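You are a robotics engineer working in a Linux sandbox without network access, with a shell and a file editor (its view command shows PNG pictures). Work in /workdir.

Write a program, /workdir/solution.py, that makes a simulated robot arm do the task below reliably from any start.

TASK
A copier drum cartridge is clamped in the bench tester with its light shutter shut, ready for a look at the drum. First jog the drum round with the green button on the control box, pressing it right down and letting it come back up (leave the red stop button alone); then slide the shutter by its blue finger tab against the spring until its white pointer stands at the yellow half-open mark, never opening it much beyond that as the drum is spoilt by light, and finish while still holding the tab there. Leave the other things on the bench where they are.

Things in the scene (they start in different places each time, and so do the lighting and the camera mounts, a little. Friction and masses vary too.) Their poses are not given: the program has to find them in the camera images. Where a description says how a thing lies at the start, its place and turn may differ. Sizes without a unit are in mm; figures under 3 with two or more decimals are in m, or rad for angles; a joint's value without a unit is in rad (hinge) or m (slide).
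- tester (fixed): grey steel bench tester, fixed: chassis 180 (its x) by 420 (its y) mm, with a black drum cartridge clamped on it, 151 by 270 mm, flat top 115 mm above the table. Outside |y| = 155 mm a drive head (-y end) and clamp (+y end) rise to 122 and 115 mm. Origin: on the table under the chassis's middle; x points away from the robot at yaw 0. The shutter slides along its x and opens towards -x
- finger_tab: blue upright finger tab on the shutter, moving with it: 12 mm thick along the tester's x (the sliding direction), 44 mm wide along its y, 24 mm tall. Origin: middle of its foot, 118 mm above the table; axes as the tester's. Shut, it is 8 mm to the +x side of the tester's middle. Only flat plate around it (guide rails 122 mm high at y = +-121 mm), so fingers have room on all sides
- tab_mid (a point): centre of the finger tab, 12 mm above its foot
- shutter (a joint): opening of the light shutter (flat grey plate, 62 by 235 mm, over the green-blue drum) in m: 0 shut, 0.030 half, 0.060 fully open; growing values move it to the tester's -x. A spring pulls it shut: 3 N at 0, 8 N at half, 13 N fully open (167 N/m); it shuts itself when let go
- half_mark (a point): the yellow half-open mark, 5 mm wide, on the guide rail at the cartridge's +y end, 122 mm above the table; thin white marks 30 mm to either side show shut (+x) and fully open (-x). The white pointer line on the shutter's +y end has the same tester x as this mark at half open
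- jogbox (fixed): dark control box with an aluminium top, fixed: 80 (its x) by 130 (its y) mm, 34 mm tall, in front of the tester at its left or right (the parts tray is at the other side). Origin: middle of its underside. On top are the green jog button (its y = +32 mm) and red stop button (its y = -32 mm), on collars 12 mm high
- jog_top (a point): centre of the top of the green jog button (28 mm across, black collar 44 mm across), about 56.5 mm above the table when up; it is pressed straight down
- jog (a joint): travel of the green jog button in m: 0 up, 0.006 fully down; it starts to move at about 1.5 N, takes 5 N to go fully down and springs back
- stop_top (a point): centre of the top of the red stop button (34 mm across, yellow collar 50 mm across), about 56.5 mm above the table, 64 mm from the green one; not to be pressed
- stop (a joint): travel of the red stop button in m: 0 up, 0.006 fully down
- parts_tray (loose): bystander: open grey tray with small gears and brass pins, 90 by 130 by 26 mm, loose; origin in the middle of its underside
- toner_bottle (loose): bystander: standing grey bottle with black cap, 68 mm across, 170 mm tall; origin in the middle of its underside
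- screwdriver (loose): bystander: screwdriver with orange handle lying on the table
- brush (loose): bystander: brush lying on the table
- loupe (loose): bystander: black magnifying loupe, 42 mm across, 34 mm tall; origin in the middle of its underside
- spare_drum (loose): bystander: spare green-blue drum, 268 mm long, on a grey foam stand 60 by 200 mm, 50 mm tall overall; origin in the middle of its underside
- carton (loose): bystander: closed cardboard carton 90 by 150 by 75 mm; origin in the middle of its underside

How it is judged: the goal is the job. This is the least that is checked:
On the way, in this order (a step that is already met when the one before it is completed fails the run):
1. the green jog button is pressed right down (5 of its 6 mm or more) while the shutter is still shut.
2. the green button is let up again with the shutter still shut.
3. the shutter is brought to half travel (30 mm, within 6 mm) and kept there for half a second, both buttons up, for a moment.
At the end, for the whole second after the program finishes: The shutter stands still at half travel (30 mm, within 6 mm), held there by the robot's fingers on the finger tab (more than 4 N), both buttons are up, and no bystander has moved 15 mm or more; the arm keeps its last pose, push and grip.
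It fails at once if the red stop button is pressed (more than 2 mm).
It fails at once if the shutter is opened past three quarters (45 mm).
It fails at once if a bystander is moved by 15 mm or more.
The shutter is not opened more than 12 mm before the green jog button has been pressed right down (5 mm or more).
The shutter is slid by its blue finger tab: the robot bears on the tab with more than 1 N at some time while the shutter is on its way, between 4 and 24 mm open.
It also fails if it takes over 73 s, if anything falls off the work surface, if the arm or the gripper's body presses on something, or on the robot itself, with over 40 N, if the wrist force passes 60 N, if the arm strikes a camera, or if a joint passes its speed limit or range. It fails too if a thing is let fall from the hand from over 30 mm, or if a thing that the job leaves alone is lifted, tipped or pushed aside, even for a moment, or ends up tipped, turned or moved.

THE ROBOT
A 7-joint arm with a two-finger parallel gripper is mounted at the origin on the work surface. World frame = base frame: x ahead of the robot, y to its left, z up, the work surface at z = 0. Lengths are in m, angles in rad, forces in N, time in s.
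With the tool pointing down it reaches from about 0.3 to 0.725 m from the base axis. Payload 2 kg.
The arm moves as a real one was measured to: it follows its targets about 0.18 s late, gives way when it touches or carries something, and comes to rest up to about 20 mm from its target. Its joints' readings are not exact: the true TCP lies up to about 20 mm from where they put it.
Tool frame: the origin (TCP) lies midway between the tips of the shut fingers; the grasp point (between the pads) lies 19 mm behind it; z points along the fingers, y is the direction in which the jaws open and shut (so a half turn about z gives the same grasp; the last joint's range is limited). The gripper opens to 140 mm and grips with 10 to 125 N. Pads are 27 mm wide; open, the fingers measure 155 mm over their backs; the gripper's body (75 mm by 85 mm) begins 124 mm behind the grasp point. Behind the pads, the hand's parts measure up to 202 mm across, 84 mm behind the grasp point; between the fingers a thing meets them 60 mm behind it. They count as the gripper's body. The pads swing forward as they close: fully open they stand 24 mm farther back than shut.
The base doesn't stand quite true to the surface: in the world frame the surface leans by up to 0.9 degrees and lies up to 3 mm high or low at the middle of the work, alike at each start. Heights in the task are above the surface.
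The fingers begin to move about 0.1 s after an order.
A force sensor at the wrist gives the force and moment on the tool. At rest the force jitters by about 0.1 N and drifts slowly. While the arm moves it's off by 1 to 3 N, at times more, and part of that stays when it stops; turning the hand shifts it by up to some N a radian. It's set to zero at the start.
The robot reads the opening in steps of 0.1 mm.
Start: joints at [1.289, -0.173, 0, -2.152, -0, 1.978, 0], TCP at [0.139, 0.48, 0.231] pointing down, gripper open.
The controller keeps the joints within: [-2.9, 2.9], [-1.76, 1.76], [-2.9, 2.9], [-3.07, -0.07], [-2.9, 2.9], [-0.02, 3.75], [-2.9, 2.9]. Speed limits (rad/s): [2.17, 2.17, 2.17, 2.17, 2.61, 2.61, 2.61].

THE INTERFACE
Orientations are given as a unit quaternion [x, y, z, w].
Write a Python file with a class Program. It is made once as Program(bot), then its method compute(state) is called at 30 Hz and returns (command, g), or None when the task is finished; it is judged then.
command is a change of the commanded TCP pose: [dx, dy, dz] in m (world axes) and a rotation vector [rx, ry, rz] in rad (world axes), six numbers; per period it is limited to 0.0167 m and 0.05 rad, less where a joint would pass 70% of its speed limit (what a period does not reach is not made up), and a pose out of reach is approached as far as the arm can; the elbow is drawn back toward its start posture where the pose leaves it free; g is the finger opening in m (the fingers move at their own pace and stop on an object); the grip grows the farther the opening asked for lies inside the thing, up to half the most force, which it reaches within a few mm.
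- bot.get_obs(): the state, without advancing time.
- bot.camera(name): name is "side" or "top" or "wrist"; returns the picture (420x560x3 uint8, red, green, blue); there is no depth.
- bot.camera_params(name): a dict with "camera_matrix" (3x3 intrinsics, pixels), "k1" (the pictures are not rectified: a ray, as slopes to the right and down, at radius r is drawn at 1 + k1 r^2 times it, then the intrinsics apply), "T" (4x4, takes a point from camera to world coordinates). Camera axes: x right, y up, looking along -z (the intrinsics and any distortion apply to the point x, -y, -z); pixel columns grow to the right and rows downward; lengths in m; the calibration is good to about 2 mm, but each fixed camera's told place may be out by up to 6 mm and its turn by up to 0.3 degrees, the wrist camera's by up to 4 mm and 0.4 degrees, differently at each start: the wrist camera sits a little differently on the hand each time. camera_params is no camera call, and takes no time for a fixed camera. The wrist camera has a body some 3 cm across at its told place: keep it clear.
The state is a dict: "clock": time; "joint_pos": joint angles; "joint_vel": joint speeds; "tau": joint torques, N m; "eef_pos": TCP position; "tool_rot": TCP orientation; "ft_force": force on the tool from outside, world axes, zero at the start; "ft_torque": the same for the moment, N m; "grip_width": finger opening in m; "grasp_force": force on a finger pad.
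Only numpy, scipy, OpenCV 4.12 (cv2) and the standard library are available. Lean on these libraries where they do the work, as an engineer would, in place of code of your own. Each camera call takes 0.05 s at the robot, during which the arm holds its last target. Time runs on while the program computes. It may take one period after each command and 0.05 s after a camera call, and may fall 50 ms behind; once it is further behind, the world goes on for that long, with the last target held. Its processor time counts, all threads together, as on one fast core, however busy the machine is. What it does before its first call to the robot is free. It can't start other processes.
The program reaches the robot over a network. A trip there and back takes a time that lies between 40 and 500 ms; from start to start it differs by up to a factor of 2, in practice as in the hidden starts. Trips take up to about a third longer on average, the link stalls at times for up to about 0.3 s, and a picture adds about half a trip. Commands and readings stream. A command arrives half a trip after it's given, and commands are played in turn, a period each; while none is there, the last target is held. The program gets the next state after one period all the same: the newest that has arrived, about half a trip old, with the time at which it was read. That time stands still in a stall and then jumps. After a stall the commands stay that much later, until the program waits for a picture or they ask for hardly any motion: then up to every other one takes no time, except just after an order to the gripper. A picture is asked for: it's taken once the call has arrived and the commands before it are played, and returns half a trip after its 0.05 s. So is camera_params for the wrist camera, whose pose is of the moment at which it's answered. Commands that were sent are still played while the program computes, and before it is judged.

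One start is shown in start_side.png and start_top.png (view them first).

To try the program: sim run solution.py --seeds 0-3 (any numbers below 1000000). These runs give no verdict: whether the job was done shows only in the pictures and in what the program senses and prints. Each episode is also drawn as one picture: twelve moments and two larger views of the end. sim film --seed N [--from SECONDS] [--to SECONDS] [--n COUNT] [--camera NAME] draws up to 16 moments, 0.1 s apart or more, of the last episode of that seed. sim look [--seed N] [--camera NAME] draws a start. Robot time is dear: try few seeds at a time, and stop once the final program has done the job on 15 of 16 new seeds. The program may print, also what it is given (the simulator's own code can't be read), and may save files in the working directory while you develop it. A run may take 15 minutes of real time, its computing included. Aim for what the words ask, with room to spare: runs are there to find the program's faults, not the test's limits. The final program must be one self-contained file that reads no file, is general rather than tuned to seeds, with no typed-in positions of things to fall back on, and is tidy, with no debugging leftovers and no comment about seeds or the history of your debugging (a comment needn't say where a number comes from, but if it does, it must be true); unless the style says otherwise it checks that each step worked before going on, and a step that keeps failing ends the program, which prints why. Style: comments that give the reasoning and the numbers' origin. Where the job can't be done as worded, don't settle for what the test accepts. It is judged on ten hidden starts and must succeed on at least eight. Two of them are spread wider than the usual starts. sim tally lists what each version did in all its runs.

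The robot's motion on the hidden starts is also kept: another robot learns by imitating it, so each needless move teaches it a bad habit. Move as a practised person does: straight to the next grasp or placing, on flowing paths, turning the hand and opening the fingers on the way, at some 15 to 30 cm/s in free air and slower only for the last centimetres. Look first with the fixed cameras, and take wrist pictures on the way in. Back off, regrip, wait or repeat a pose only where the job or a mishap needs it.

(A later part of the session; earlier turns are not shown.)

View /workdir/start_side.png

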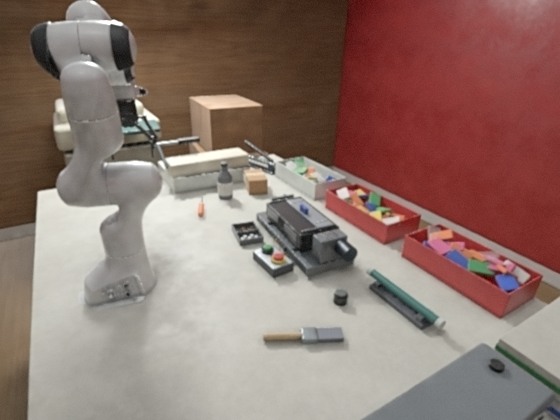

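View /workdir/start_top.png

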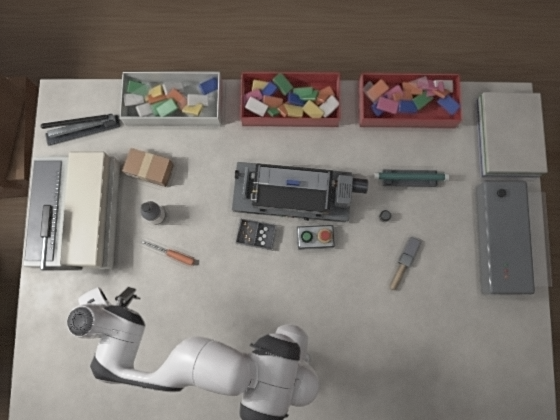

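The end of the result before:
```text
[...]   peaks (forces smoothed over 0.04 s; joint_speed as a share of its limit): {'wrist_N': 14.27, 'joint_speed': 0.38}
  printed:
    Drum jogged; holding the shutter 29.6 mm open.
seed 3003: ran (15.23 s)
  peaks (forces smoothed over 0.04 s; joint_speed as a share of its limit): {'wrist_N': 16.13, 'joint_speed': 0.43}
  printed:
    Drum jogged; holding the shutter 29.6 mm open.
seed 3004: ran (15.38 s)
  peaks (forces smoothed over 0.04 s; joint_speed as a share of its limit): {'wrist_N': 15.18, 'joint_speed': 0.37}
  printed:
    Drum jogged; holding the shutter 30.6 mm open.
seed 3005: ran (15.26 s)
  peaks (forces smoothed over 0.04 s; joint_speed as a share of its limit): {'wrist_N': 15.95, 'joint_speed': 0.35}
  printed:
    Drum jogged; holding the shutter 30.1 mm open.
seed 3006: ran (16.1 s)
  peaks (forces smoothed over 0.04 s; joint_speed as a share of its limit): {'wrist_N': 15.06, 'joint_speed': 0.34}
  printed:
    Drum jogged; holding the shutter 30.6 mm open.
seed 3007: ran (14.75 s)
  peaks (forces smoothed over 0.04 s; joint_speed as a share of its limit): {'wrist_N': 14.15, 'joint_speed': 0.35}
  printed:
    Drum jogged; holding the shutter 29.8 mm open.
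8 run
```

```bash
cd /workdir; sim run solution.py --seeds 3008-3015 | grep -v drawn; sim film --seed 3009 --from 3.5 --to 14 --n 16 --camera wrist; python3 - <<'E'
import cv2,glob,numpy as np
T=[cv2.resize(cv2.imread(glob.glob('pics/film_*_%d.png'%s)[0])[675:],(800,300),interpolation=cv2.INTER_AREA) for s in range(3000,3016)]
for n,k in (('a',0),('b',8)): cv2.imwrite(n+'.png',np.vstack([np.hstack(T[i:i+2]) for i in range(k,k+8,2)]))
E
cat solution.py
```

View /workdir/a.png

View /workdir/b.png

```text
seed 3008: ran (15.06 s)
  peaks (forces smoothed over 0.04 s; joint_speed as a share of its limit): {'wrist_N': 13.89, 'joint_speed': 0.28}
  printed:
    Drum jogged; holding the shutter 30.1 mm open.
seed 3009: ran (14.92 s)
  peaks (forces smoothed over 0.04 s; joint_speed as a share of its limit): {'wrist_N': 14.92, 'joint_speed': 0.33}
  printed:
    Drum jogged; holding the shutter 29.8 mm open.
seed 3010: ran (16.0 s)
  peaks (forces smoothed over 0.04 s; joint_speed as a share of its limit): {'wrist_N': 16.63, 'joint_speed': 0.25}
  printed:
    Drum jogged; holding the shutter 29.8 mm open.
seed 3011: ran (16.37 s)
  peaks (forces smoothed over 0.04 s; joint_speed as a share of its limit): {'wrist_N': 15.21, 'joint_speed': 0.43}
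  printed:
    Drum jogged; holding the shutter 29.8 mm open.
seed 3012: ran (16.52 s)
  peaks (forces smoothed over 0.04 s; joint_speed as a share of its limit): {'wrist_N': 13.07, 'joint_speed': 0.39}
  printed:
    Drum jogged; holding the shutter 30.1 mm open.
seed 3013: ran (16.69 s)
  peaks (forces smoothed over 0.04 s; joint_speed as a share of its limit): {'wrist_N': 14.36, 'joint_speed': 0.34}
  printed:
    Drum jogged; holding the shutter 29.8 mm open.
seed 3014: ran (15.27 s)
  peaks (forces smoothed over 0.04 s; joint_speed as a share of its limit): {'wrist_N': 12.32, 'joint_speed': 0.26}
  printed:
    Drum jogged; holding the shutter 29.8 mm open.
seed 3015: ran (14.95 s)
  peaks (forces smoothed over 0.04 s; joint_speed as a share of its limit): {'wrist_N': 12.06, 'joint_speed': 0.42}
  printed:
    Drum jogged; holding the shutter 30.1 mm open.
8 run
picture: /workdir/pics/part_0_3009.png
"""Jog the copier drum with the green button, then hold its shutter half open.

The top camera gives the rough layout. The joint readings may misplace the hand
by 20 mm, so the button and the tab are each located once more by the wrist
camera on the way in: that camera's pose comes from the same readings, and the
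error cancels. The hand points down throughout, with its jaws along the tester's
y. That way it is slim beside the cartridge, needs no turn between the two jobs,
and its camera sees the pointer and the marks while the tab is held by its ends.

Units are m, rad, N and s. "Given" means given in the task description.
"""
from collections import deque
from contextlib import suppress
from itertools import product

import cv2
import numpy as np
from scipy.interpolate import BPoly
from scipy.ndimage import gaussian_filter1d, uniform_filter1d
from scipy.optimize import minimize_scalar
from scipy.spatial.transform import Rotation

DT = 1 / 30
UP = np.array([0.0, 0.0, 1.0])
TRIES = 3

# Given sizes and heights above the table.
BUTTON_TOP, BUTTON_SPACING, BUTTON_TRAVEL = 0.0565, 0.064, 0.006
TAB_FOOT, TAB_MID, TAB_WIDTH = 0.118, 0.130, 0.044
MARK_HEIGHT, HALF_OPEN = 0.122, 0.030
# Middle of the yellow mark from the shut tab, in the tester's x and y. Measured
# in wrist pictures, with the guide rails (given at y = +-121 mm) as the ruler.
MARK_FROM_TAB = np.array([-0.040, 0.126])
MARK_AREA = (50, 170)  # mm^2; the whole mark is seen as about 5 by 15 mm
# The pointer runs along the plate's leading edge, this far behind it (measured in
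# wrist pictures of the shut shutter).
POINTER_FROM_EDGE = 0.0034

# OpenCV HSV ranges. The least saturations lie well inside the span that found the
# things in levelled pictures of many starts.
GREEN = [((48, 46, 35), (82, 255, 255))]
RED = [((0, 90, 35), (8, 255, 255)), ((172, 90, 35), (180, 255, 255))]
BLUE = [((103, 78, 25), (125, 255, 255))]
YELLOW = [((15, 28, 110), (35, 255, 255))]  # small, flat and bright: glare pales it

# Brisk in free air, slow where the fingers touch something, creeping when feeling on.
FREE_SPEED, NEAR_SPEED, ACCELERATION = 0.28, 0.16, 0.6
TOUCH_SPEED, SLIDE_SPEED, CREEP_SPEED = 0.04, 0.045, 0.008
# The button bottoms out at 5 N (given); the sensor may be 3 N off in motion.
PRESSED_FORCE = 8.5
# Measured: the arm pushes down with about 9 N when its target is this far below it.
PRESS_GIVE = 0.015
# Measured: once it has broken away, the shutter moves about this share of what the
# target moves; the rest is the arm giving way to the growing spring force.
SLIDE_SHARE = 0.72
# Open, the jaws leave 16 mm at each end of the tab. Asking for 4 mm inside it gives
# a grip of some 50 N, whose friction far exceeds the spring's 8 N.
JAWS_OPEN, JAWS_GRIP = TAB_WIDTH + 0.032, TAB_WIDTH - 0.004
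# The fingertips cover the top 15 of the tab's 24 mm and stay off the plate.
TIP_CLEARANCE = 0.009
# Half the yellow mark's width (given): the pointer's middle is then on the mark.
POINTER_TOLERANCE = 0.0025


class StepFailed(Exception):
    """A step did not work; the message says why."""


def turned(yaw, x, y, z=0.0):
    """World vector for (x, y, z) in a frame turned by yaw about the vertical."""
    return Rotation.from_euler("z", yaw).apply([x, y, z])


def heading(vector):
    return np.arctan2(vector[1], vector[0])


def pose_matrix(state):
    pose = np.eye(4)
    pose[:3, :3] = Rotation.from_quat(state["tool_rot"]).as_matrix()
    pose[:3, 3] = state["eef_pos"]
    return pose


# ---------------------------------------------------------------- seeing

def levelled(image):
    """The picture without haze and colour cast, which would upset the colour ranges.

    Every view holds something black (the cartridge or the fingers) and is mostly
    grey (the bench and the tester).
    """
    sample = image[::4, ::4].reshape(-1, 3).astype(np.float32)
    black = 0.8 * np.percentile(sample.mean(axis=1), 1)  # a margin keeps dark noise grey
    sample = np.maximum(sample - black, 1)
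    cast = np.median(sample / sample.mean(axis=1, keepdims=True), axis=0)
    table = (np.arange(256)[:, None] - black) / cast
    return cv2.LUT(image, np.clip(table, 0, 255).astype(np.uint8)[None])


class View:
    """A picture with the calibration and pose of the camera that took it."""

    def __init__(self, image, params, pose):
        self.image = levelled(image)
        self.hsv = cv2.cvtColor(cv2.GaussianBlur(self.image, (0, 0), 0.7), cv2.COLOR_RGB2HSV)
        self.matrix = np.asarray(params["camera_matrix"], float)
        self.distortion = np.array([params["k1"], 0.0, 0.0, 0.0])
        self.axes = pose[:3, :3] @ np.diag([1.0, -1.0, -1.0])  # OpenCV's convention
        self.eye = pose[:3, 3]

    def on_plane(self, pixel, height):
        """The point at this height that is drawn at this pixel."""
        slopes = cv2.undistortPoints(np.array([[pixel]], float), self.matrix, self.distortion)
        ray = self.axes @ np.append(slopes[0, 0], 1.0)
        return self.eye + ray * (height - self.eye[2]) / ray[2]

    def plan_view(self, origin, yaw, xs, ys):
        """Resample a level patch: rows follow xs and columns ys of a turned frame."""
        grid = (origin + xs[:, None, None] * turned(yaw, 1, 0)
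                + ys[None, :, None] * turned(yaw, 0, 1))
        local = (grid - self.eye) @ self.axes
        slopes = local[..., :2] / local[..., 2:]
        slopes *= 1 + self.distortion[0] * (slopes ** 2).sum(axis=2, keepdims=True)
        pixels = slopes * np.diag(self.matrix)[:2] + self.matrix[:2, 2]
        return cv2.remap(self.image, pixels.astype(np.float32), None, cv2.INTER_LINEAR,
                         borderMode=cv2.BORDER_REPLICATE)

    def blobs(self, colour, height, area_range):
        """Centre pixels of the patches of a colour with a fitting area (mm^2).

        Convex hulls are used, so a highlight or a dark groove shifts nothing.
        """
        mask = np.bitwise_or.reduce([cv2.inRange(self.hsv, *limits) for limits in colour])
        outlines, _ = cv2.findContours(mask, cv2.RETR_EXTERNAL, cv2.CHAIN_APPROX_SIMPLE)
        mm_per_pixel = 1000 * (self.eye[2] - height) / self.matrix[0, 0]
        found = []
        for outline in outlines:
            moments = cv2.moments(cv2.convexHull(outline))
            if area_range[0] < moments["m00"] * mm_per_pixel ** 2 < area_range[1]:
                found.append(np.array([moments["m10"], moments["m01"]]) / moments["m00"])
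        return found

    def blob_near(self, colour, point, area_range, radius, name):
        """The pixel of the patch of a colour nearest to where a thing should be."""
        pixels = self.blobs(colour, point[2], area_range)
        misses = [np.linalg.norm(self.on_plane(p, point[2]) - point) for p in pixels]
        if not misses or min(misses) > radius:
            raise StepFailed(f"the {name} is not in the wrist picture")
        return pixels[int(np.argmin(misses))]

    def pair(self, pixels, heights, spacing):
        """Two points of known heights and level spacing, as the arm's readings see them.

        The readings and the table's lean shift both heights alike. That shift is
        the one at which the two rays are the known distance apart.
        """
        def points(shift):
            return [self.on_plane(p, h + shift) for p, h in zip(pixels, heights)]

        def misfit(shift):
            first, second = points(shift)
            return (np.linalg.norm((first - second)[:2]) - spacing) ** 2

        shift = minimize_scalar(misfit, bounds=(-0.05, 0.05), method="bounded").x
        if abs(shift) > 0.035:  # readings 20 mm, lean 7 mm and camera 4 mm at most
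            raise StepFailed("the things in the wrist picture are not of the right size")
        return points(shift)


def find_layout(view):
    """Rough green button, red button, tab and tester yaw from the top camera.

    The bins hold blocks of the same colours, so single patches prove nothing.
    Wanted is the trio that fits together: green and red 64 mm apart, with the
    tab beyond them, and no other strong colour around the tab. Steel can look
    bluish too, so the bluest tab wins.
    """
    def candidates(colour, height, area_range):
        points = [view.on_plane(p, height) for p in view.blobs(colour, height, area_range)]
        return [p for p in points if p[0] > 0 and np.hypot(*p[:2]) < 0.85]

    def colourful_share(point):
        steps = np.arange(-0.07, 0.07, 0.004)
        hsv = cv2.cvtColor(view.plan_view(point, 0.0, steps, steps), cv2.COLOR_RGB2HSV)
        return np.mean((hsv[..., 1] > 80) & (hsv[..., 2] > 70))

    def blueness(point):
        steps = np.arange(-0.010, 0.011, 0.002)
        red, _, blue = view.plan_view(point, 0.0, steps, steps).mean(axis=(0, 1))
        return blue - red

    tabs = [t for t in candidates(BLUE, TAB_MID, (120, 1600)) if colourful_share(t) < 0.12]
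    trios = []
    for green, red, tab in product(candidates(GREEN, BUTTON_TOP, (150, 1500)),
                                   candidates(RED, BUTTON_TOP, (250, 2000)), tabs):
        box_yaw = heading(green - red) - np.pi / 2
        ahead, aside, _ = turned(-box_yaw, *(tab - (green + red) / 2))
        misfit = abs(np.linalg.norm(green - red) - BUTTON_SPACING)
        # Half the chassis and half the box put the tab at least 0.14 m ahead.
        if misfit < 0.015 and 0.10 < ahead < 0.30 and abs(aside) < 0.25:
            trios.append(((-blueness(tab), misfit), green, red, tab, box_yaw))
    if not trios:
        raise StepFailed("the two buttons and the blue tab are not in the top picture")
    _, green, red, tab, box_yaw = min(trios, key=lambda trio: trio[0])

    # The tester's edges all run along its x or y, so four times their direction
    # is one and the same angle. The box, roughly parallel, picks the quadrant.
    patch = view.plan_view(tab, box_yaw, np.arange(-0.09, 0.07, 0.002),
                           np.arange(-0.13, 0.13, 0.002))
    grey = cv2.GaussianBlur(patch.mean(axis=2), (0, 0), 1.5)
    along_x, along_y = np.gradient(grey)
    edges = along_x + 1j * along_y
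    yaw = box_yaw + np.angle(np.sum(edges ** 4 / (np.abs(edges) ** 2 + 1e-6))) / 4
    return green, red, tab, yaw


def find_button(view, green, red):
    """Top of the green button; the red one gives the scale and so the height."""
    pixels = [view.blob_near(GREEN, green, (250, 1300), 0.05, "green button"),
              view.blob_near(RED, red, (450, 1800), 0.05, "red button")]
    return view.pair(pixels, [BUTTON_TOP] * 2, BUTTON_SPACING)[0]


def find_tab(view, tab, yaw):
    """Middle of the shut tab, the yellow mark, and the tester's yaw."""
    to_mark = turned(yaw, *MARK_FROM_TAB, MARK_HEIGHT - TAB_MID)
    tab_pixel = view.blob_near(BLUE, tab, (300, 1500), 0.04, "blue tab")
    tab = view.on_plane(tab_pixel, tab[2])
    try:
        mark_pixel = view.blob_near(YELLOW, tab + to_mark, MARK_AREA, 0.02, "yellow mark")
    except StepFailed:
        # Bleached by glare. The height from the button and the top camera's yaw will
        # do, and the mark lies half the travel ahead of the shut pointer.
        mark = tab + to_mark
        return tab, mark - turned(yaw, read_opening(view, mark, yaw), 0), yaw
    tab, mark = view.pair([tab_pixel, mark_pixel], [TAB_MID, MARK_HEIGHT],
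                          np.linalg.norm(MARK_FROM_TAB))
    return tab, mark, heading(mark - tab) - heading(MARK_FROM_TAB)


def read_opening(view, mark, yaw):
    """The shutter's opening, from where the white pointer stands by the yellow mark."""
    # If glare bleaches the mark, its place as found before the grip stands in.
    with suppress(StepFailed):
        mark = view.on_plane(view.blob_near(YELLOW, mark, MARK_AREA, 0.01, "yellow mark"),
                             mark[2])
    # Glare can turn the plate as white as the pointer, but both stay far brighter
    # than the black cartridge. So the step up at the plate's edge is looked for, in
    # a strip across the pointer (seen 9 to 42 mm inboard of the mark's middle).
    step = 0.00025
    xs = np.arange(-0.020, 0.034, step)
    strip = view.plan_view(mark + (TAB_FOOT - MARK_HEIGHT) * UP, yaw, xs,
                           np.arange(-0.030, -0.014, 0.001))
    # In logarithms the step out of the black outweighs the one from grey to white.
    profile = np.log(strip.mean(axis=(1, 2)) + 30)
    rise = gaussian_filter1d(profile, 0.0007 / step, order=1)
    edge = rise.argmax()
    if rise[edge] < 0.03:  # as from a step of about a quarter in brightness
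        raise StepFailed("the shutter's pointer is not in the wrist picture")
    return HALF_OPEN - (xs[edge] + POINTER_FROM_EDGE)


# ---------------------------------------------------------------- moving

def timed_path(controls, speed, slow_length=0.0):
    """One point per period along a Bezier curve, starting and ending at rest.

    The last slow_length of the way is covered at TOUCH_SPEED.
    """
    curve = BPoly(np.array(controls)[:, None, :], [0, 1])(np.linspace(0, 1, 300))
    along = np.append(0, np.cumsum(np.linalg.norm(np.diff(curve, axis=0), axis=1)))
    done = (along[1:] + along[:-1]) / 2
    left = along[-1] - done
    speeds = np.minimum.reduce([
        np.full_like(done, speed),
        np.sqrt(2 * ACCELERATION * np.minimum(done, left)),
        np.sqrt(TOUCH_SPEED ** 2 + 2 * ACCELERATION * np.maximum(left - slow_length, 0))])
    times = np.append(0, np.cumsum(np.diff(along) / np.maximum(speeds, 1e-6)))
    # A running mean over five periods rounds off the corners of the speed profile.
    ticks = np.arange(-DT, times[-1] + 3 * DT, DT)
    points = np.column_stack([np.interp(ticks, times, axis) for axis in curve.T])
    return uniform_filter1d(points, 5, axis=0, mode="nearest")


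class Program:
    """The job is a generator that sets the aim and the jaws, and yields each period."""

    def __init__(self, bot):
        self.bot = bot
        self.state = bot.get_obs()
        self.aim = np.array(self.state["eef_pos"], float)  # where the TCP should be
        self.trim = np.zeros(3)  # added to the aim against the arm's friction and sag
        self.turn = Rotation.from_quat(self.state["tool_rot"])
        self.jaws = self.state["grip_width"]
        self.sent_turn = self.turn
        self.trip = 0.5  # the network's longest (given), until a picture has timed it
        # Targets of the last 1.2 s: the slowest trip, a stall and the arm's lag.
        self.sent = deque([self.aim.copy()], maxlen=round(1.2 / DT))
        self.job = self.run()

    def compute(self, state):
        self.state = state
        try:
            next(self.job)
        except StopIteration:
            return None
        except StepFailed as reason:
            print(f"Stopped: {reason}.")
            return None
        target = self.aim + self.trim
        command = np.append(target - self.sent[-1],
                            (self.turn * self.sent_turn.inv()).as_rotvec())
        self.sent.append(target)
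        self.sent_turn = self.turn
        return command, self.jaws

    @property
    def tcp(self):
        return np.asarray(self.state["eef_pos"])

    @property
    def force(self):
        return np.asarray(self.state["ft_force"])

    def follow(self, controls, speed, slow_length=0.0, yaw=None):
        """Move the aim along a curve that starts at it, turning the hand on the way."""
        points = timed_path([self.aim, *controls], speed, slow_length)
        start, swing = self.turn, np.zeros(3)
        if yaw is not None:
            swing = (Rotation.from_euler("xz", [np.pi, yaw]) * start.inv()).as_rotvec()
        for count, point in enumerate(points, 1):
            self.aim = point
            share = (1 - np.cos(np.pi * count / len(points))) / 2
            self.turn = Rotation.from_rotvec(share * swing) * start
            yield

    def update_trim(self):
        """Learn how far beside its targets the arm runs, and aim off by that much.

        Comparing with the nearest recent target leaves the varying delay out of
        it. The 0.5 s time constant is about that delay, so the trim stays calm.
        """
        errors = np.array(self.sent) - self.tcp
        error = errors[np.linalg.norm(errors, axis=1).argmin()]
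        self.trim += (np.clip(error, -0.02, 0.02) - self.trim) * DT / 0.5

    def wait(self, seconds):
        for _ in range(round(seconds / DT)):
            yield

    def wrist_view(self):
        """A wrist picture, once the arm (0.18 s late, given) has caught up."""
        yield from self.wait(0.3)
        asked = self.state["clock"]
        image = self.bot.camera("wrist")
        self.state = self.bot.get_obs()
        # Given: a picture takes one and a half trips and 0.05 s.
        self.trip = np.clip((self.state["clock"] - asked - 0.05) / 1.5, 0.04, 0.5)
        return View(image, self.wrist_params, pose_matrix(self.state) @ self.wrist_mount)

    def attempt(self, step, *args):
        """Run a step, again if it fails; one that keeps failing ends the program."""
        for count in range(1, TRIES + 1):
            try:
                return (yield from step(*args))
            except StepFailed as reason:
                if count == TRIES:
                    raise StepFailed(f"{reason}, after {TRIES} tries") from None
                print(f"Trying again: {reason}.")

    # ------------------------------------------------------------ the job

    def run(self):
        # The mount is asked for once, at rest, which saves a trip at each picture.
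        self.wrist_params = self.bot.camera_params("wrist")
        self.wrist_mount = (np.linalg.inv(pose_matrix(self.bot.get_obs()))
                            @ self.wrist_params["T"])
        green, red, tab, yaw = yield from self.attempt(self.survey)
        button = yield from self.attempt(self.press_button, green, red, yaw)
        # The top camera and the readings differ at the tab much as at the button.
        tab = tab + button - green
        opening = yield from self.attempt(self.open_shutter, tab, yaw)
        print(f"Drum jogged; holding the shutter {opening * 1000:.1f} mm open.")

    def survey(self):
        yield  # like every step, a generator; this one needs no motion
        params = self.bot.camera_params("top")
        return find_layout(View(self.bot.camera("top"), params, np.asarray(params["T"])))

    def press_button(self, green, red, yaw):
        """Press the green button right down with the shut fingers; return its top.

        The arc over to the tab, which follows at once, lets it come back up.
        """
        # From 130 mm up and a little off to the side the hand comes from, the fingers
        # hide neither button. The way there keeps above the 170 mm toner bottle.
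        lookout = green + turned(yaw, 0.022, 0.042, 0.130)
        self.jaws = 0.0
        height = max(self.aim[2], lookout[2])
        leave = np.append(self.aim[:2] + 0.3 * (lookout - self.aim)[:2], height + 0.01)
        arrive = np.append(self.aim[:2] + 0.9 * (lookout - self.aim)[:2], height)
        if self.aim[2] < lookout[2] - 0.01:  # after a failed press: straight up first
            leave[:2] = self.aim[:2]
        yield from self.follow([leave, arrive, lookout], FREE_SPEED, yaw=yaw)
        button = find_button((yield from self.wrist_view()), green, red)

        # One stroke that is in line well above the button and ends where the force
        # should be about 9 N. Ending it there keeps the delay from adding force.
        free = self.force[2]
        bottom = button - (BUTTON_TRAVEL + PRESS_GIVE) * UP
        controls = [button + 0.10 * UP, button + 0.08 * UP, button + 0.04 * UP, bottom]
        for _ in self.follow(controls, NEAR_SPEED, slow_length=0.032):
            if self.force[2] - free > PRESSED_FORCE:
                break
            if self.tcp[2] > button[2] + 0.008:
                self.update_trim()
            yield
        while self.force[2] - free < PRESSED_FORCE:
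            if self.aim[2] < bottom[2] - 0.025:
                raise StepFailed("the fingers did not meet the green button")
            self.aim = self.aim - CREEP_SPEED * DT * UP
            yield

        # Within 10 mm of the middle of the 28 mm button the tips bear squarely on it.
        # On the box's top they would have stopped 16 mm lower.
        miss = self.tcp + BUTTON_TRAVEL * UP - button
        if np.linalg.norm(miss[:2]) > 0.010 or abs(miss[2]) > 0.013:
            raise StepFailed("the fingers came down beside the green button")
        return button + miss[2] * UP

    def open_shutter(self, tab, yaw):
        """Take hold of the tab and bring the pointer to the mark; return the opening."""
        mark, yaw = yield from self.grasp_tab(tab, yaw)
        shut = self.aim
        try:
            return (yield from self.slide_to_mark(mark, yaw))
        except StepFailed:  # ease the shutter shut rather than let it snap
            yield from self.follow([shut], TOUCH_SPEED)
            raise

    def grasp_tab(self, tab, yaw):
        """Go over to the tab and grip it by its ends; return the mark and the yaw."""
        if self.jaws == JAWS_GRIP:  # after a failed try: let go before lifting
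            self.jaws = JAWS_OPEN
            yield from self.wait(0.4)
        # One arc, straight up at first so as to clear the cartridge. The jaws open
        # only above the tab's height, far from the red button. It ends just short
        # of the tab, with the fingertips 33 mm above it and the mark in view.
        lookout = tab + turned(yaw, -0.012, 0, 0.045)
        rise = np.append(self.aim[:2], lookout[2] + 0.010)
        for _ in self.follow([rise, rise + 0.3 * (lookout - rise) + 0.005 * UP, lookout],
                             FREE_SPEED):
            if self.aim[2] > tab[2] + 0.015:
                self.jaws = JAWS_OPEN
            yield
        view = yield from self.wrist_view()
        free = self.force[2]
        seen, mark, yaw = find_tab(view, tab, yaw)

        # Against touches on the plate, the height carried over from the button was
        # good to about 2 mm and the picture's to about 4 mm, hence the weights.
        seen[2] = (2 * tab[2] + seen[2]) / 3
        grip = seen + (TAB_FOOT + TIP_CLEARANCE - TAB_MID) * UP
        for _ in self.follow([grip + 0.035 * UP, grip + 0.025 * UP, grip], NEAR_SPEED,
                             slow_length=0.010, yaw=yaw):
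            self.update_trim()
            yield
        for _ in self.wait(3.0):
            miss = self.tcp - grip
            if np.linalg.norm(miss[:2]) < 0.007 and abs(miss[2]) < 0.004:
                break
            if self.force[2] - free > 8.0:
                raise StepFailed("the fingers struck something on the way down to the tab")
            self.update_trim()
            yield
        else:
            raise StepFailed("the hand did not reach the tab")

        self.jaws = JAWS_GRIP
        for _ in self.wait(2.0):
            if self.holds_tab():
                return mark, yaw
            yield
        raise StepFailed("the fingers did not close on the tab")

    def holds_tab(self):
        # The pads give, so the opening reads a few mm less than the tab's width.
        return (self.state["grasp_force"] > 10.0
                and -0.006 < self.state["grip_width"] - TAB_WIDTH < 0.003)

    def slide_to_mark(self, mark, yaw):
        """Slide by the arm's readings, check by the pointer, and correct if need be."""
        # Measured: while the arm pulls, fixed things seem to lie 3 mm farther along.
        mark = mark + turned(yaw, -0.003, 0)
        opening = 0.0
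        for _ in range(TRIES):
            left = HALF_OPEN - opening
            yield from self.slide(turned(yaw, -np.sign(left), 0), abs(left))
            opening = read_opening((yield from self.wrist_view()), mark, yaw)
            if abs(opening - HALF_OPEN) < POINTER_TOLERANCE and self.holds_tab():
                return opening
        raise StepFailed("the pointer does not settle at the yellow mark")

    def slide(self, way, distance):
        """Move the held tab this far in one stroke that slows down into its end.

        The arm gives way by some 30 mm here (measured), so the aim is pushed on
        until the hand itself has gone the distance. What has been ordered but cannot
        show in the readings yet counts as done, so the delay causes no overshoot.
        """
        start, start_aim = self.tcp, self.aim
        delay = self.trip + 0.4  # the arm's lag and settling come on top of the trip
        pushed, orders = 0.0, [(-np.inf, 0.0)]
        for _ in self.wait(8.0):
            moved = (self.tcp - start) @ way
            if moved > distance - 0.0015:  # the rest is already on its way
                return
            if not self.holds_tab():
                raise StepFailed("the tab slipped from the fingers")
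            if abs(self.force @ way) > 20.0:  # the spring never takes over 13 N (given)
                raise StepFailed("the shutter is jammed")
            clock = self.state["clock"]
            shown = max(length for time, length in orders if time <= clock - delay)
            # Aiming 3 mm long keeps the stroke from dying away before its end.
            left = distance + 0.003 - moved - SLIDE_SHARE * (pushed - shown)
            pushed += np.clip(left / 0.3, 0.0, SLIDE_SPEED) * DT
            orders.append((clock, pushed))
            self.aim = start_aim + pushed * way
            yield
        raise StepFailed("the shutter does not follow the hand")
```

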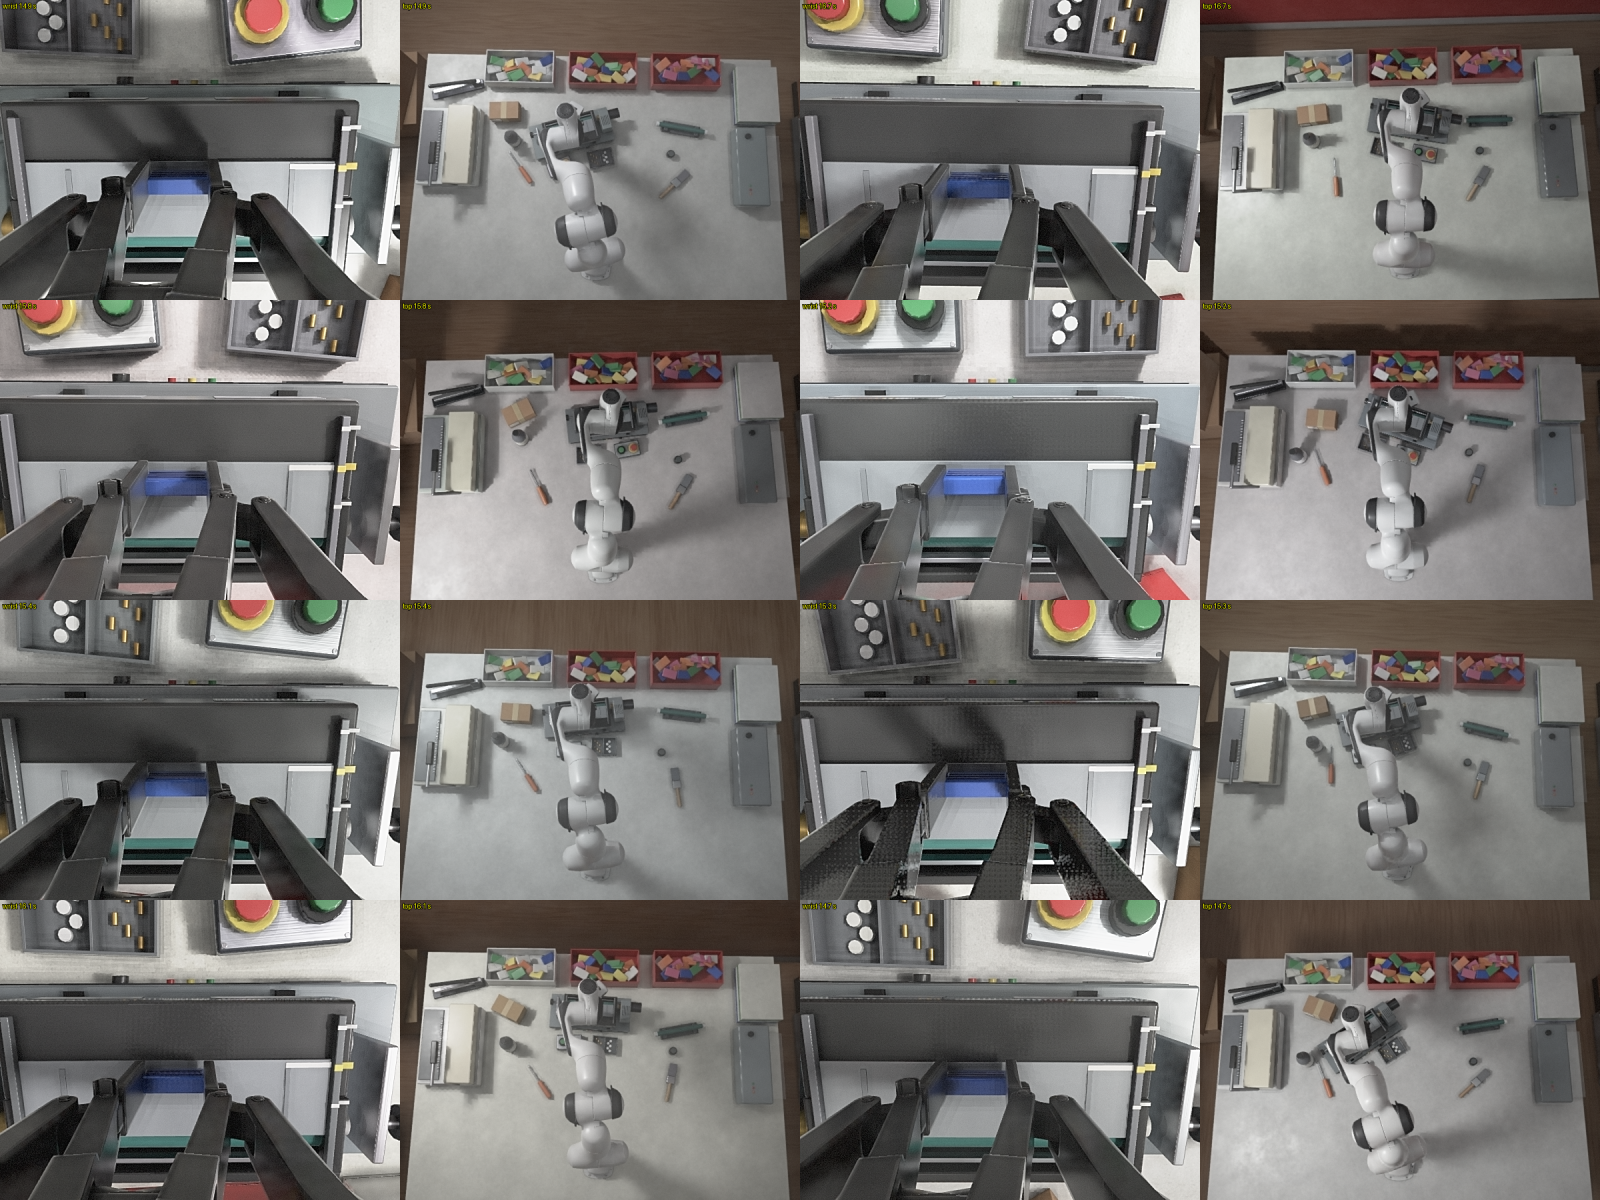

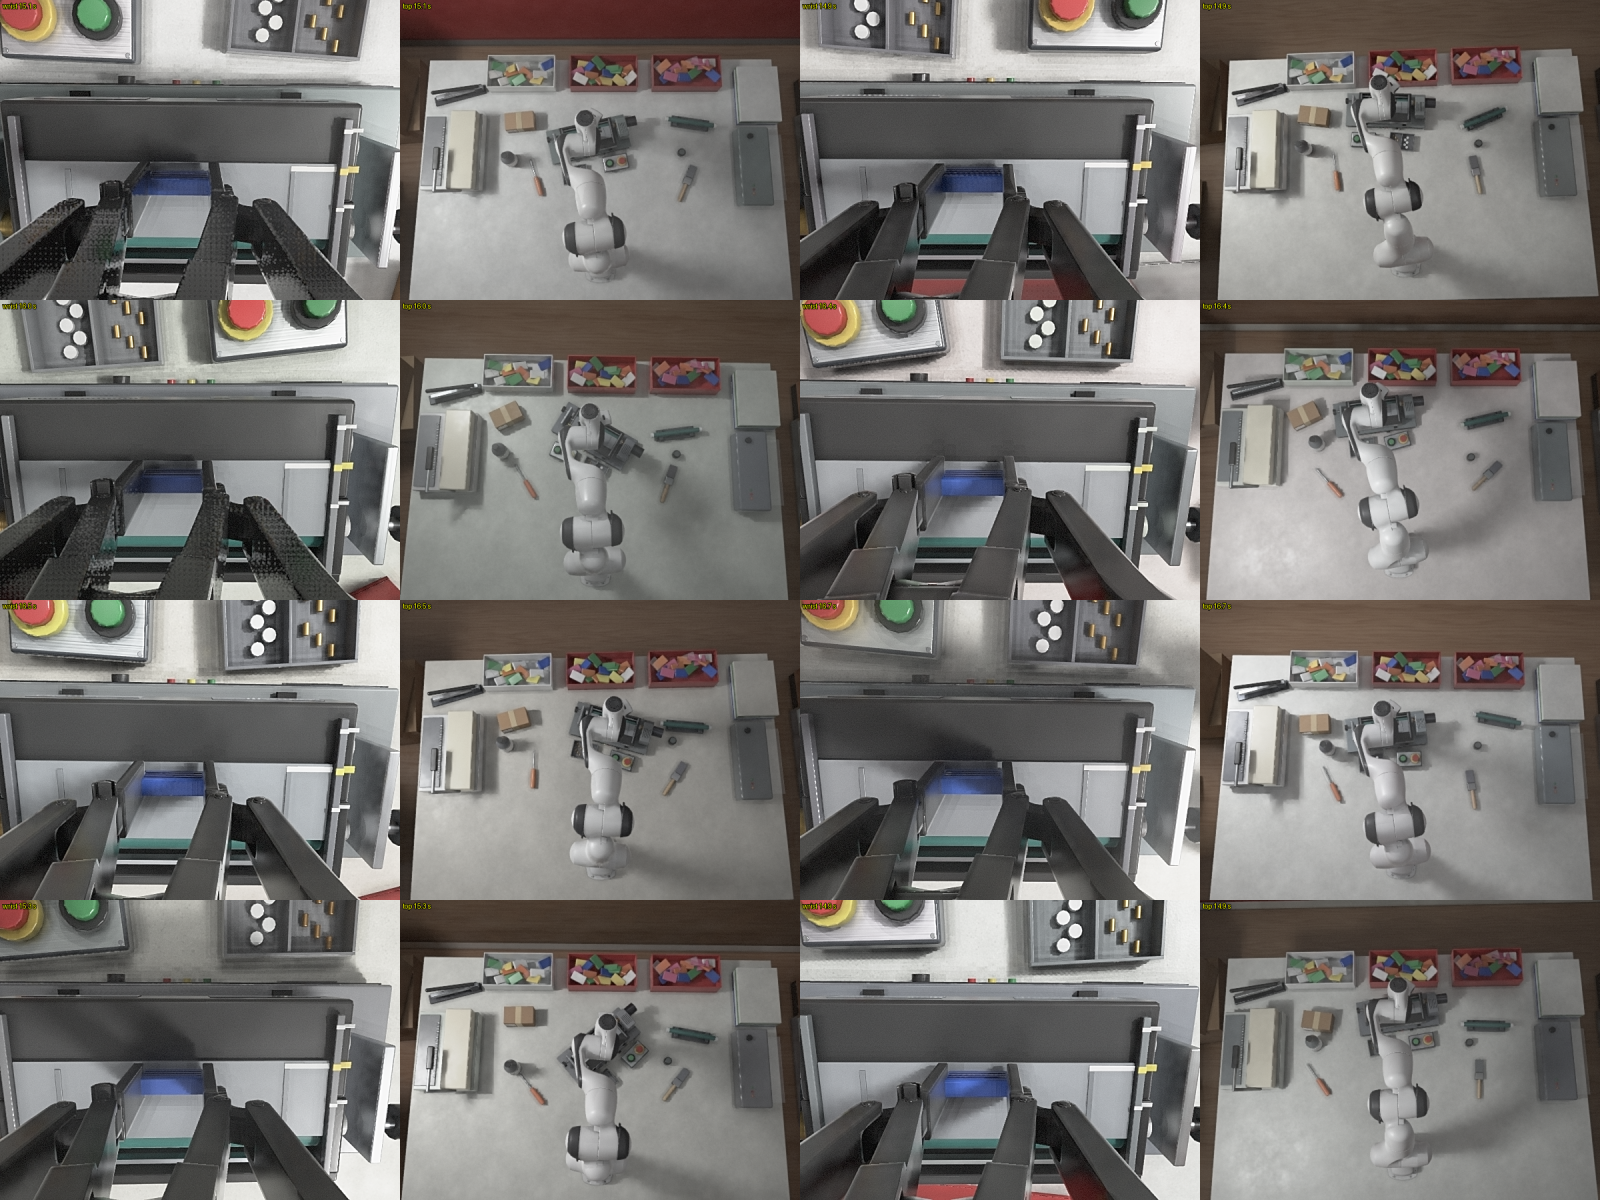

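```bash
cd /workdir; cp $(sim film --seed 3007 --from 0 --to 9 --n 16 --camera side | awk '{print $2}') a.png; cp pics/part_0_3009.png b.png; sed -i 's/a grip of some 50 N, whose/a grip of some 40 N (measured), whose/; ' solution.py; python3 - <<'E'
s=open('solution.py').read()
s=s.replace("(measured), whose friction far exceeds the spring's 8 N.","(measured), ample against the spring's 8 N.");open('solution.py','w').write(s)
E
grep -n -B1 "some 40" solution.py; python3 -c "import solution"; sim tally
```

View /workdir/a.png

View /workdir/b.png

```text
56-# Open, the jaws leave 16 mm at each end of the tab. Asking for 4 mm inside it gives
57:# a grip of some 40 N (measured), ample against the spring's 8 N.
version 1, probe0.py: 8 runs, on seeds 0-7; peak wrist force 0 N, highest fall 0 mm, largest shift of a thing to be left alone 0 mm
version 2, probe1.py: 2 runs, on seeds 2-3; peak wrist force 20 N, highest fall 0 mm, largest shift of a thing to be left alone 0 mm
version 3, dev.py: 3 runs, on seeds 0-2; peak wrist force 13 N, highest fall 0 mm, largest shift of a thing to be left alone 0 mm
version 4, dev.py: 4 runs, on seeds 4-7; peak wrist force 19 N, highest fall 0 mm, largest shift of a thing to be left alone 0 mm
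version 5, touch.py: 4 runs, on seeds 0,4-6; peak wrist force 19 N, highest fall 0 mm, largest shift of a thing to be left alone 0 mm
version 6, dev.py: 4 runs, on seeds 120,122-123,138; peak wrist force 18 N, highest fall 0 mm, largest shift of a thing to be left alone 0 mm
version 7, fault.py: 1 runs, on seeds 8; peak wrist force 14 N, highest fall 0 mm, largest shift of a thing to be left alone 0 mm
version 8, solution.py: 8 runs, on seeds 2000-2007; peak wrist force 17 N, highest fall 0 mm, largest shift of a thing to be left alone 0 mm
version 9, dev.py: 1 runs, on seeds 2002; peak wrist force 15 N, highest fall 0 mm, largest shift of a thing to be left alone 0 mm
version 10, solution.py: 17 runs, on seeds 2002,3000-3015; peak wrist force 17 N, highest fall 0 mm, largest shift of a thing to be left alone 0 mm
The program as it stands hasn't run.
```

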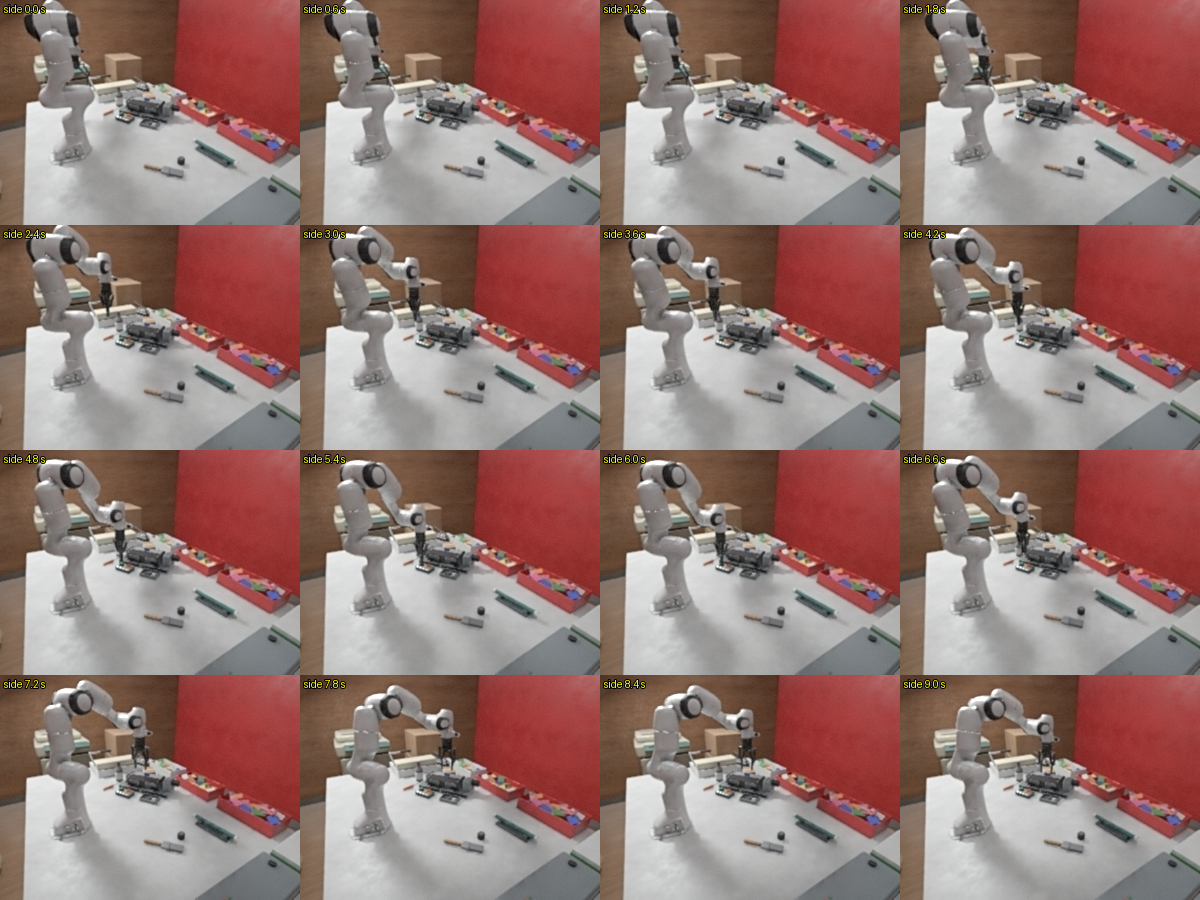

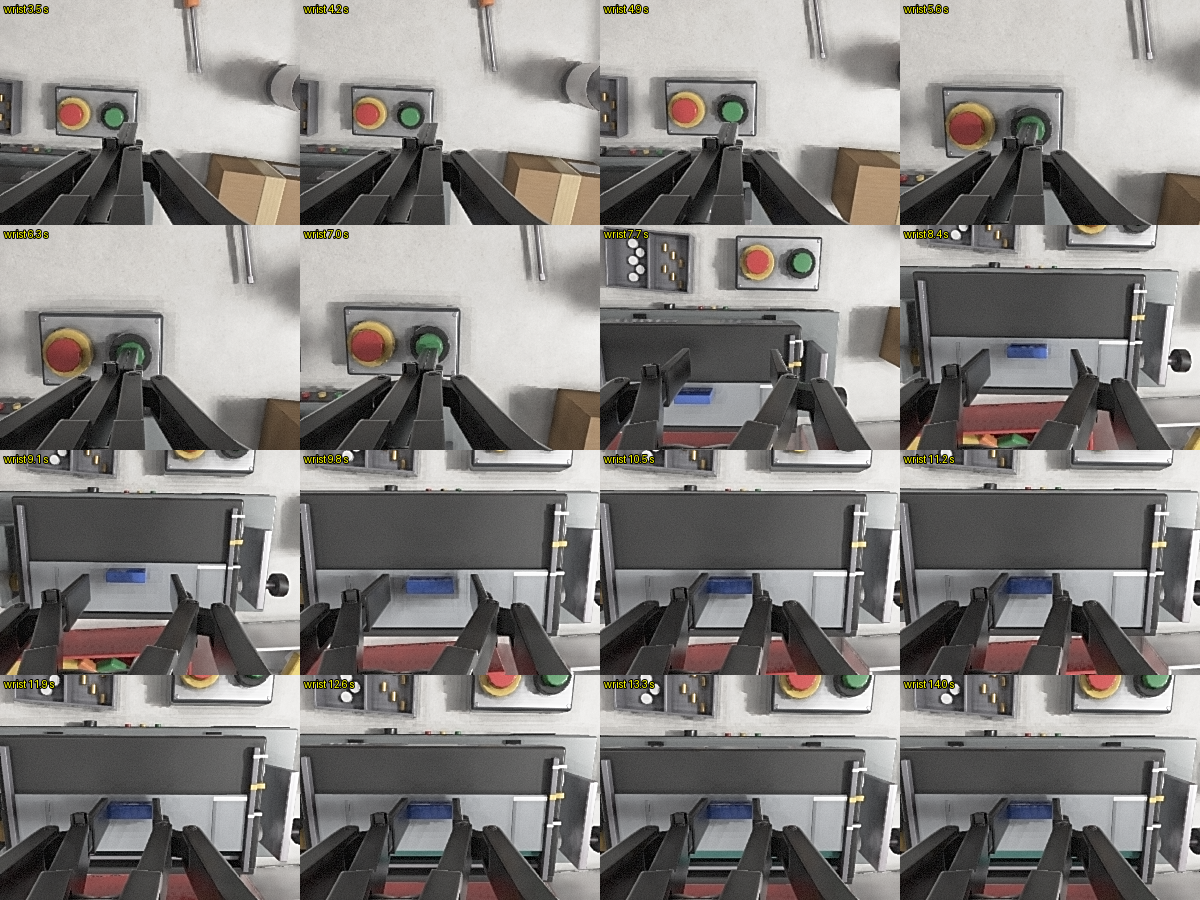

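```bash
cd /workdir; sim run solution.py --seeds 3016-3016; rm -f dev.py fault.py touch.py; sim tally | tail -2
```

```text
seed 3016: ran (14.81 s)
  peaks (forces smoothed over 0.04 s; joint_speed as a share of its limit): {'wrist_N': 16.34, 'joint_speed': 0.36}
  printed:
    Drum jogged; holding the shutter 30.1 mm open.
seed 3016 drawn, picture: /workdir/pics/film_53_3016.png
1 run
version 10, solution.py: 17 runs, on seeds 2002,3000-3015; peak wrist force 17 N, highest fall 0 mm, largest shift of a thing to be left alone 0 mm
version 11, solution.py as it stands: 1 runs, on seeds 3016; peak wrist force 16 N, highest fall 0 mm, largest shift of a thing to be left alone 0 mm
```

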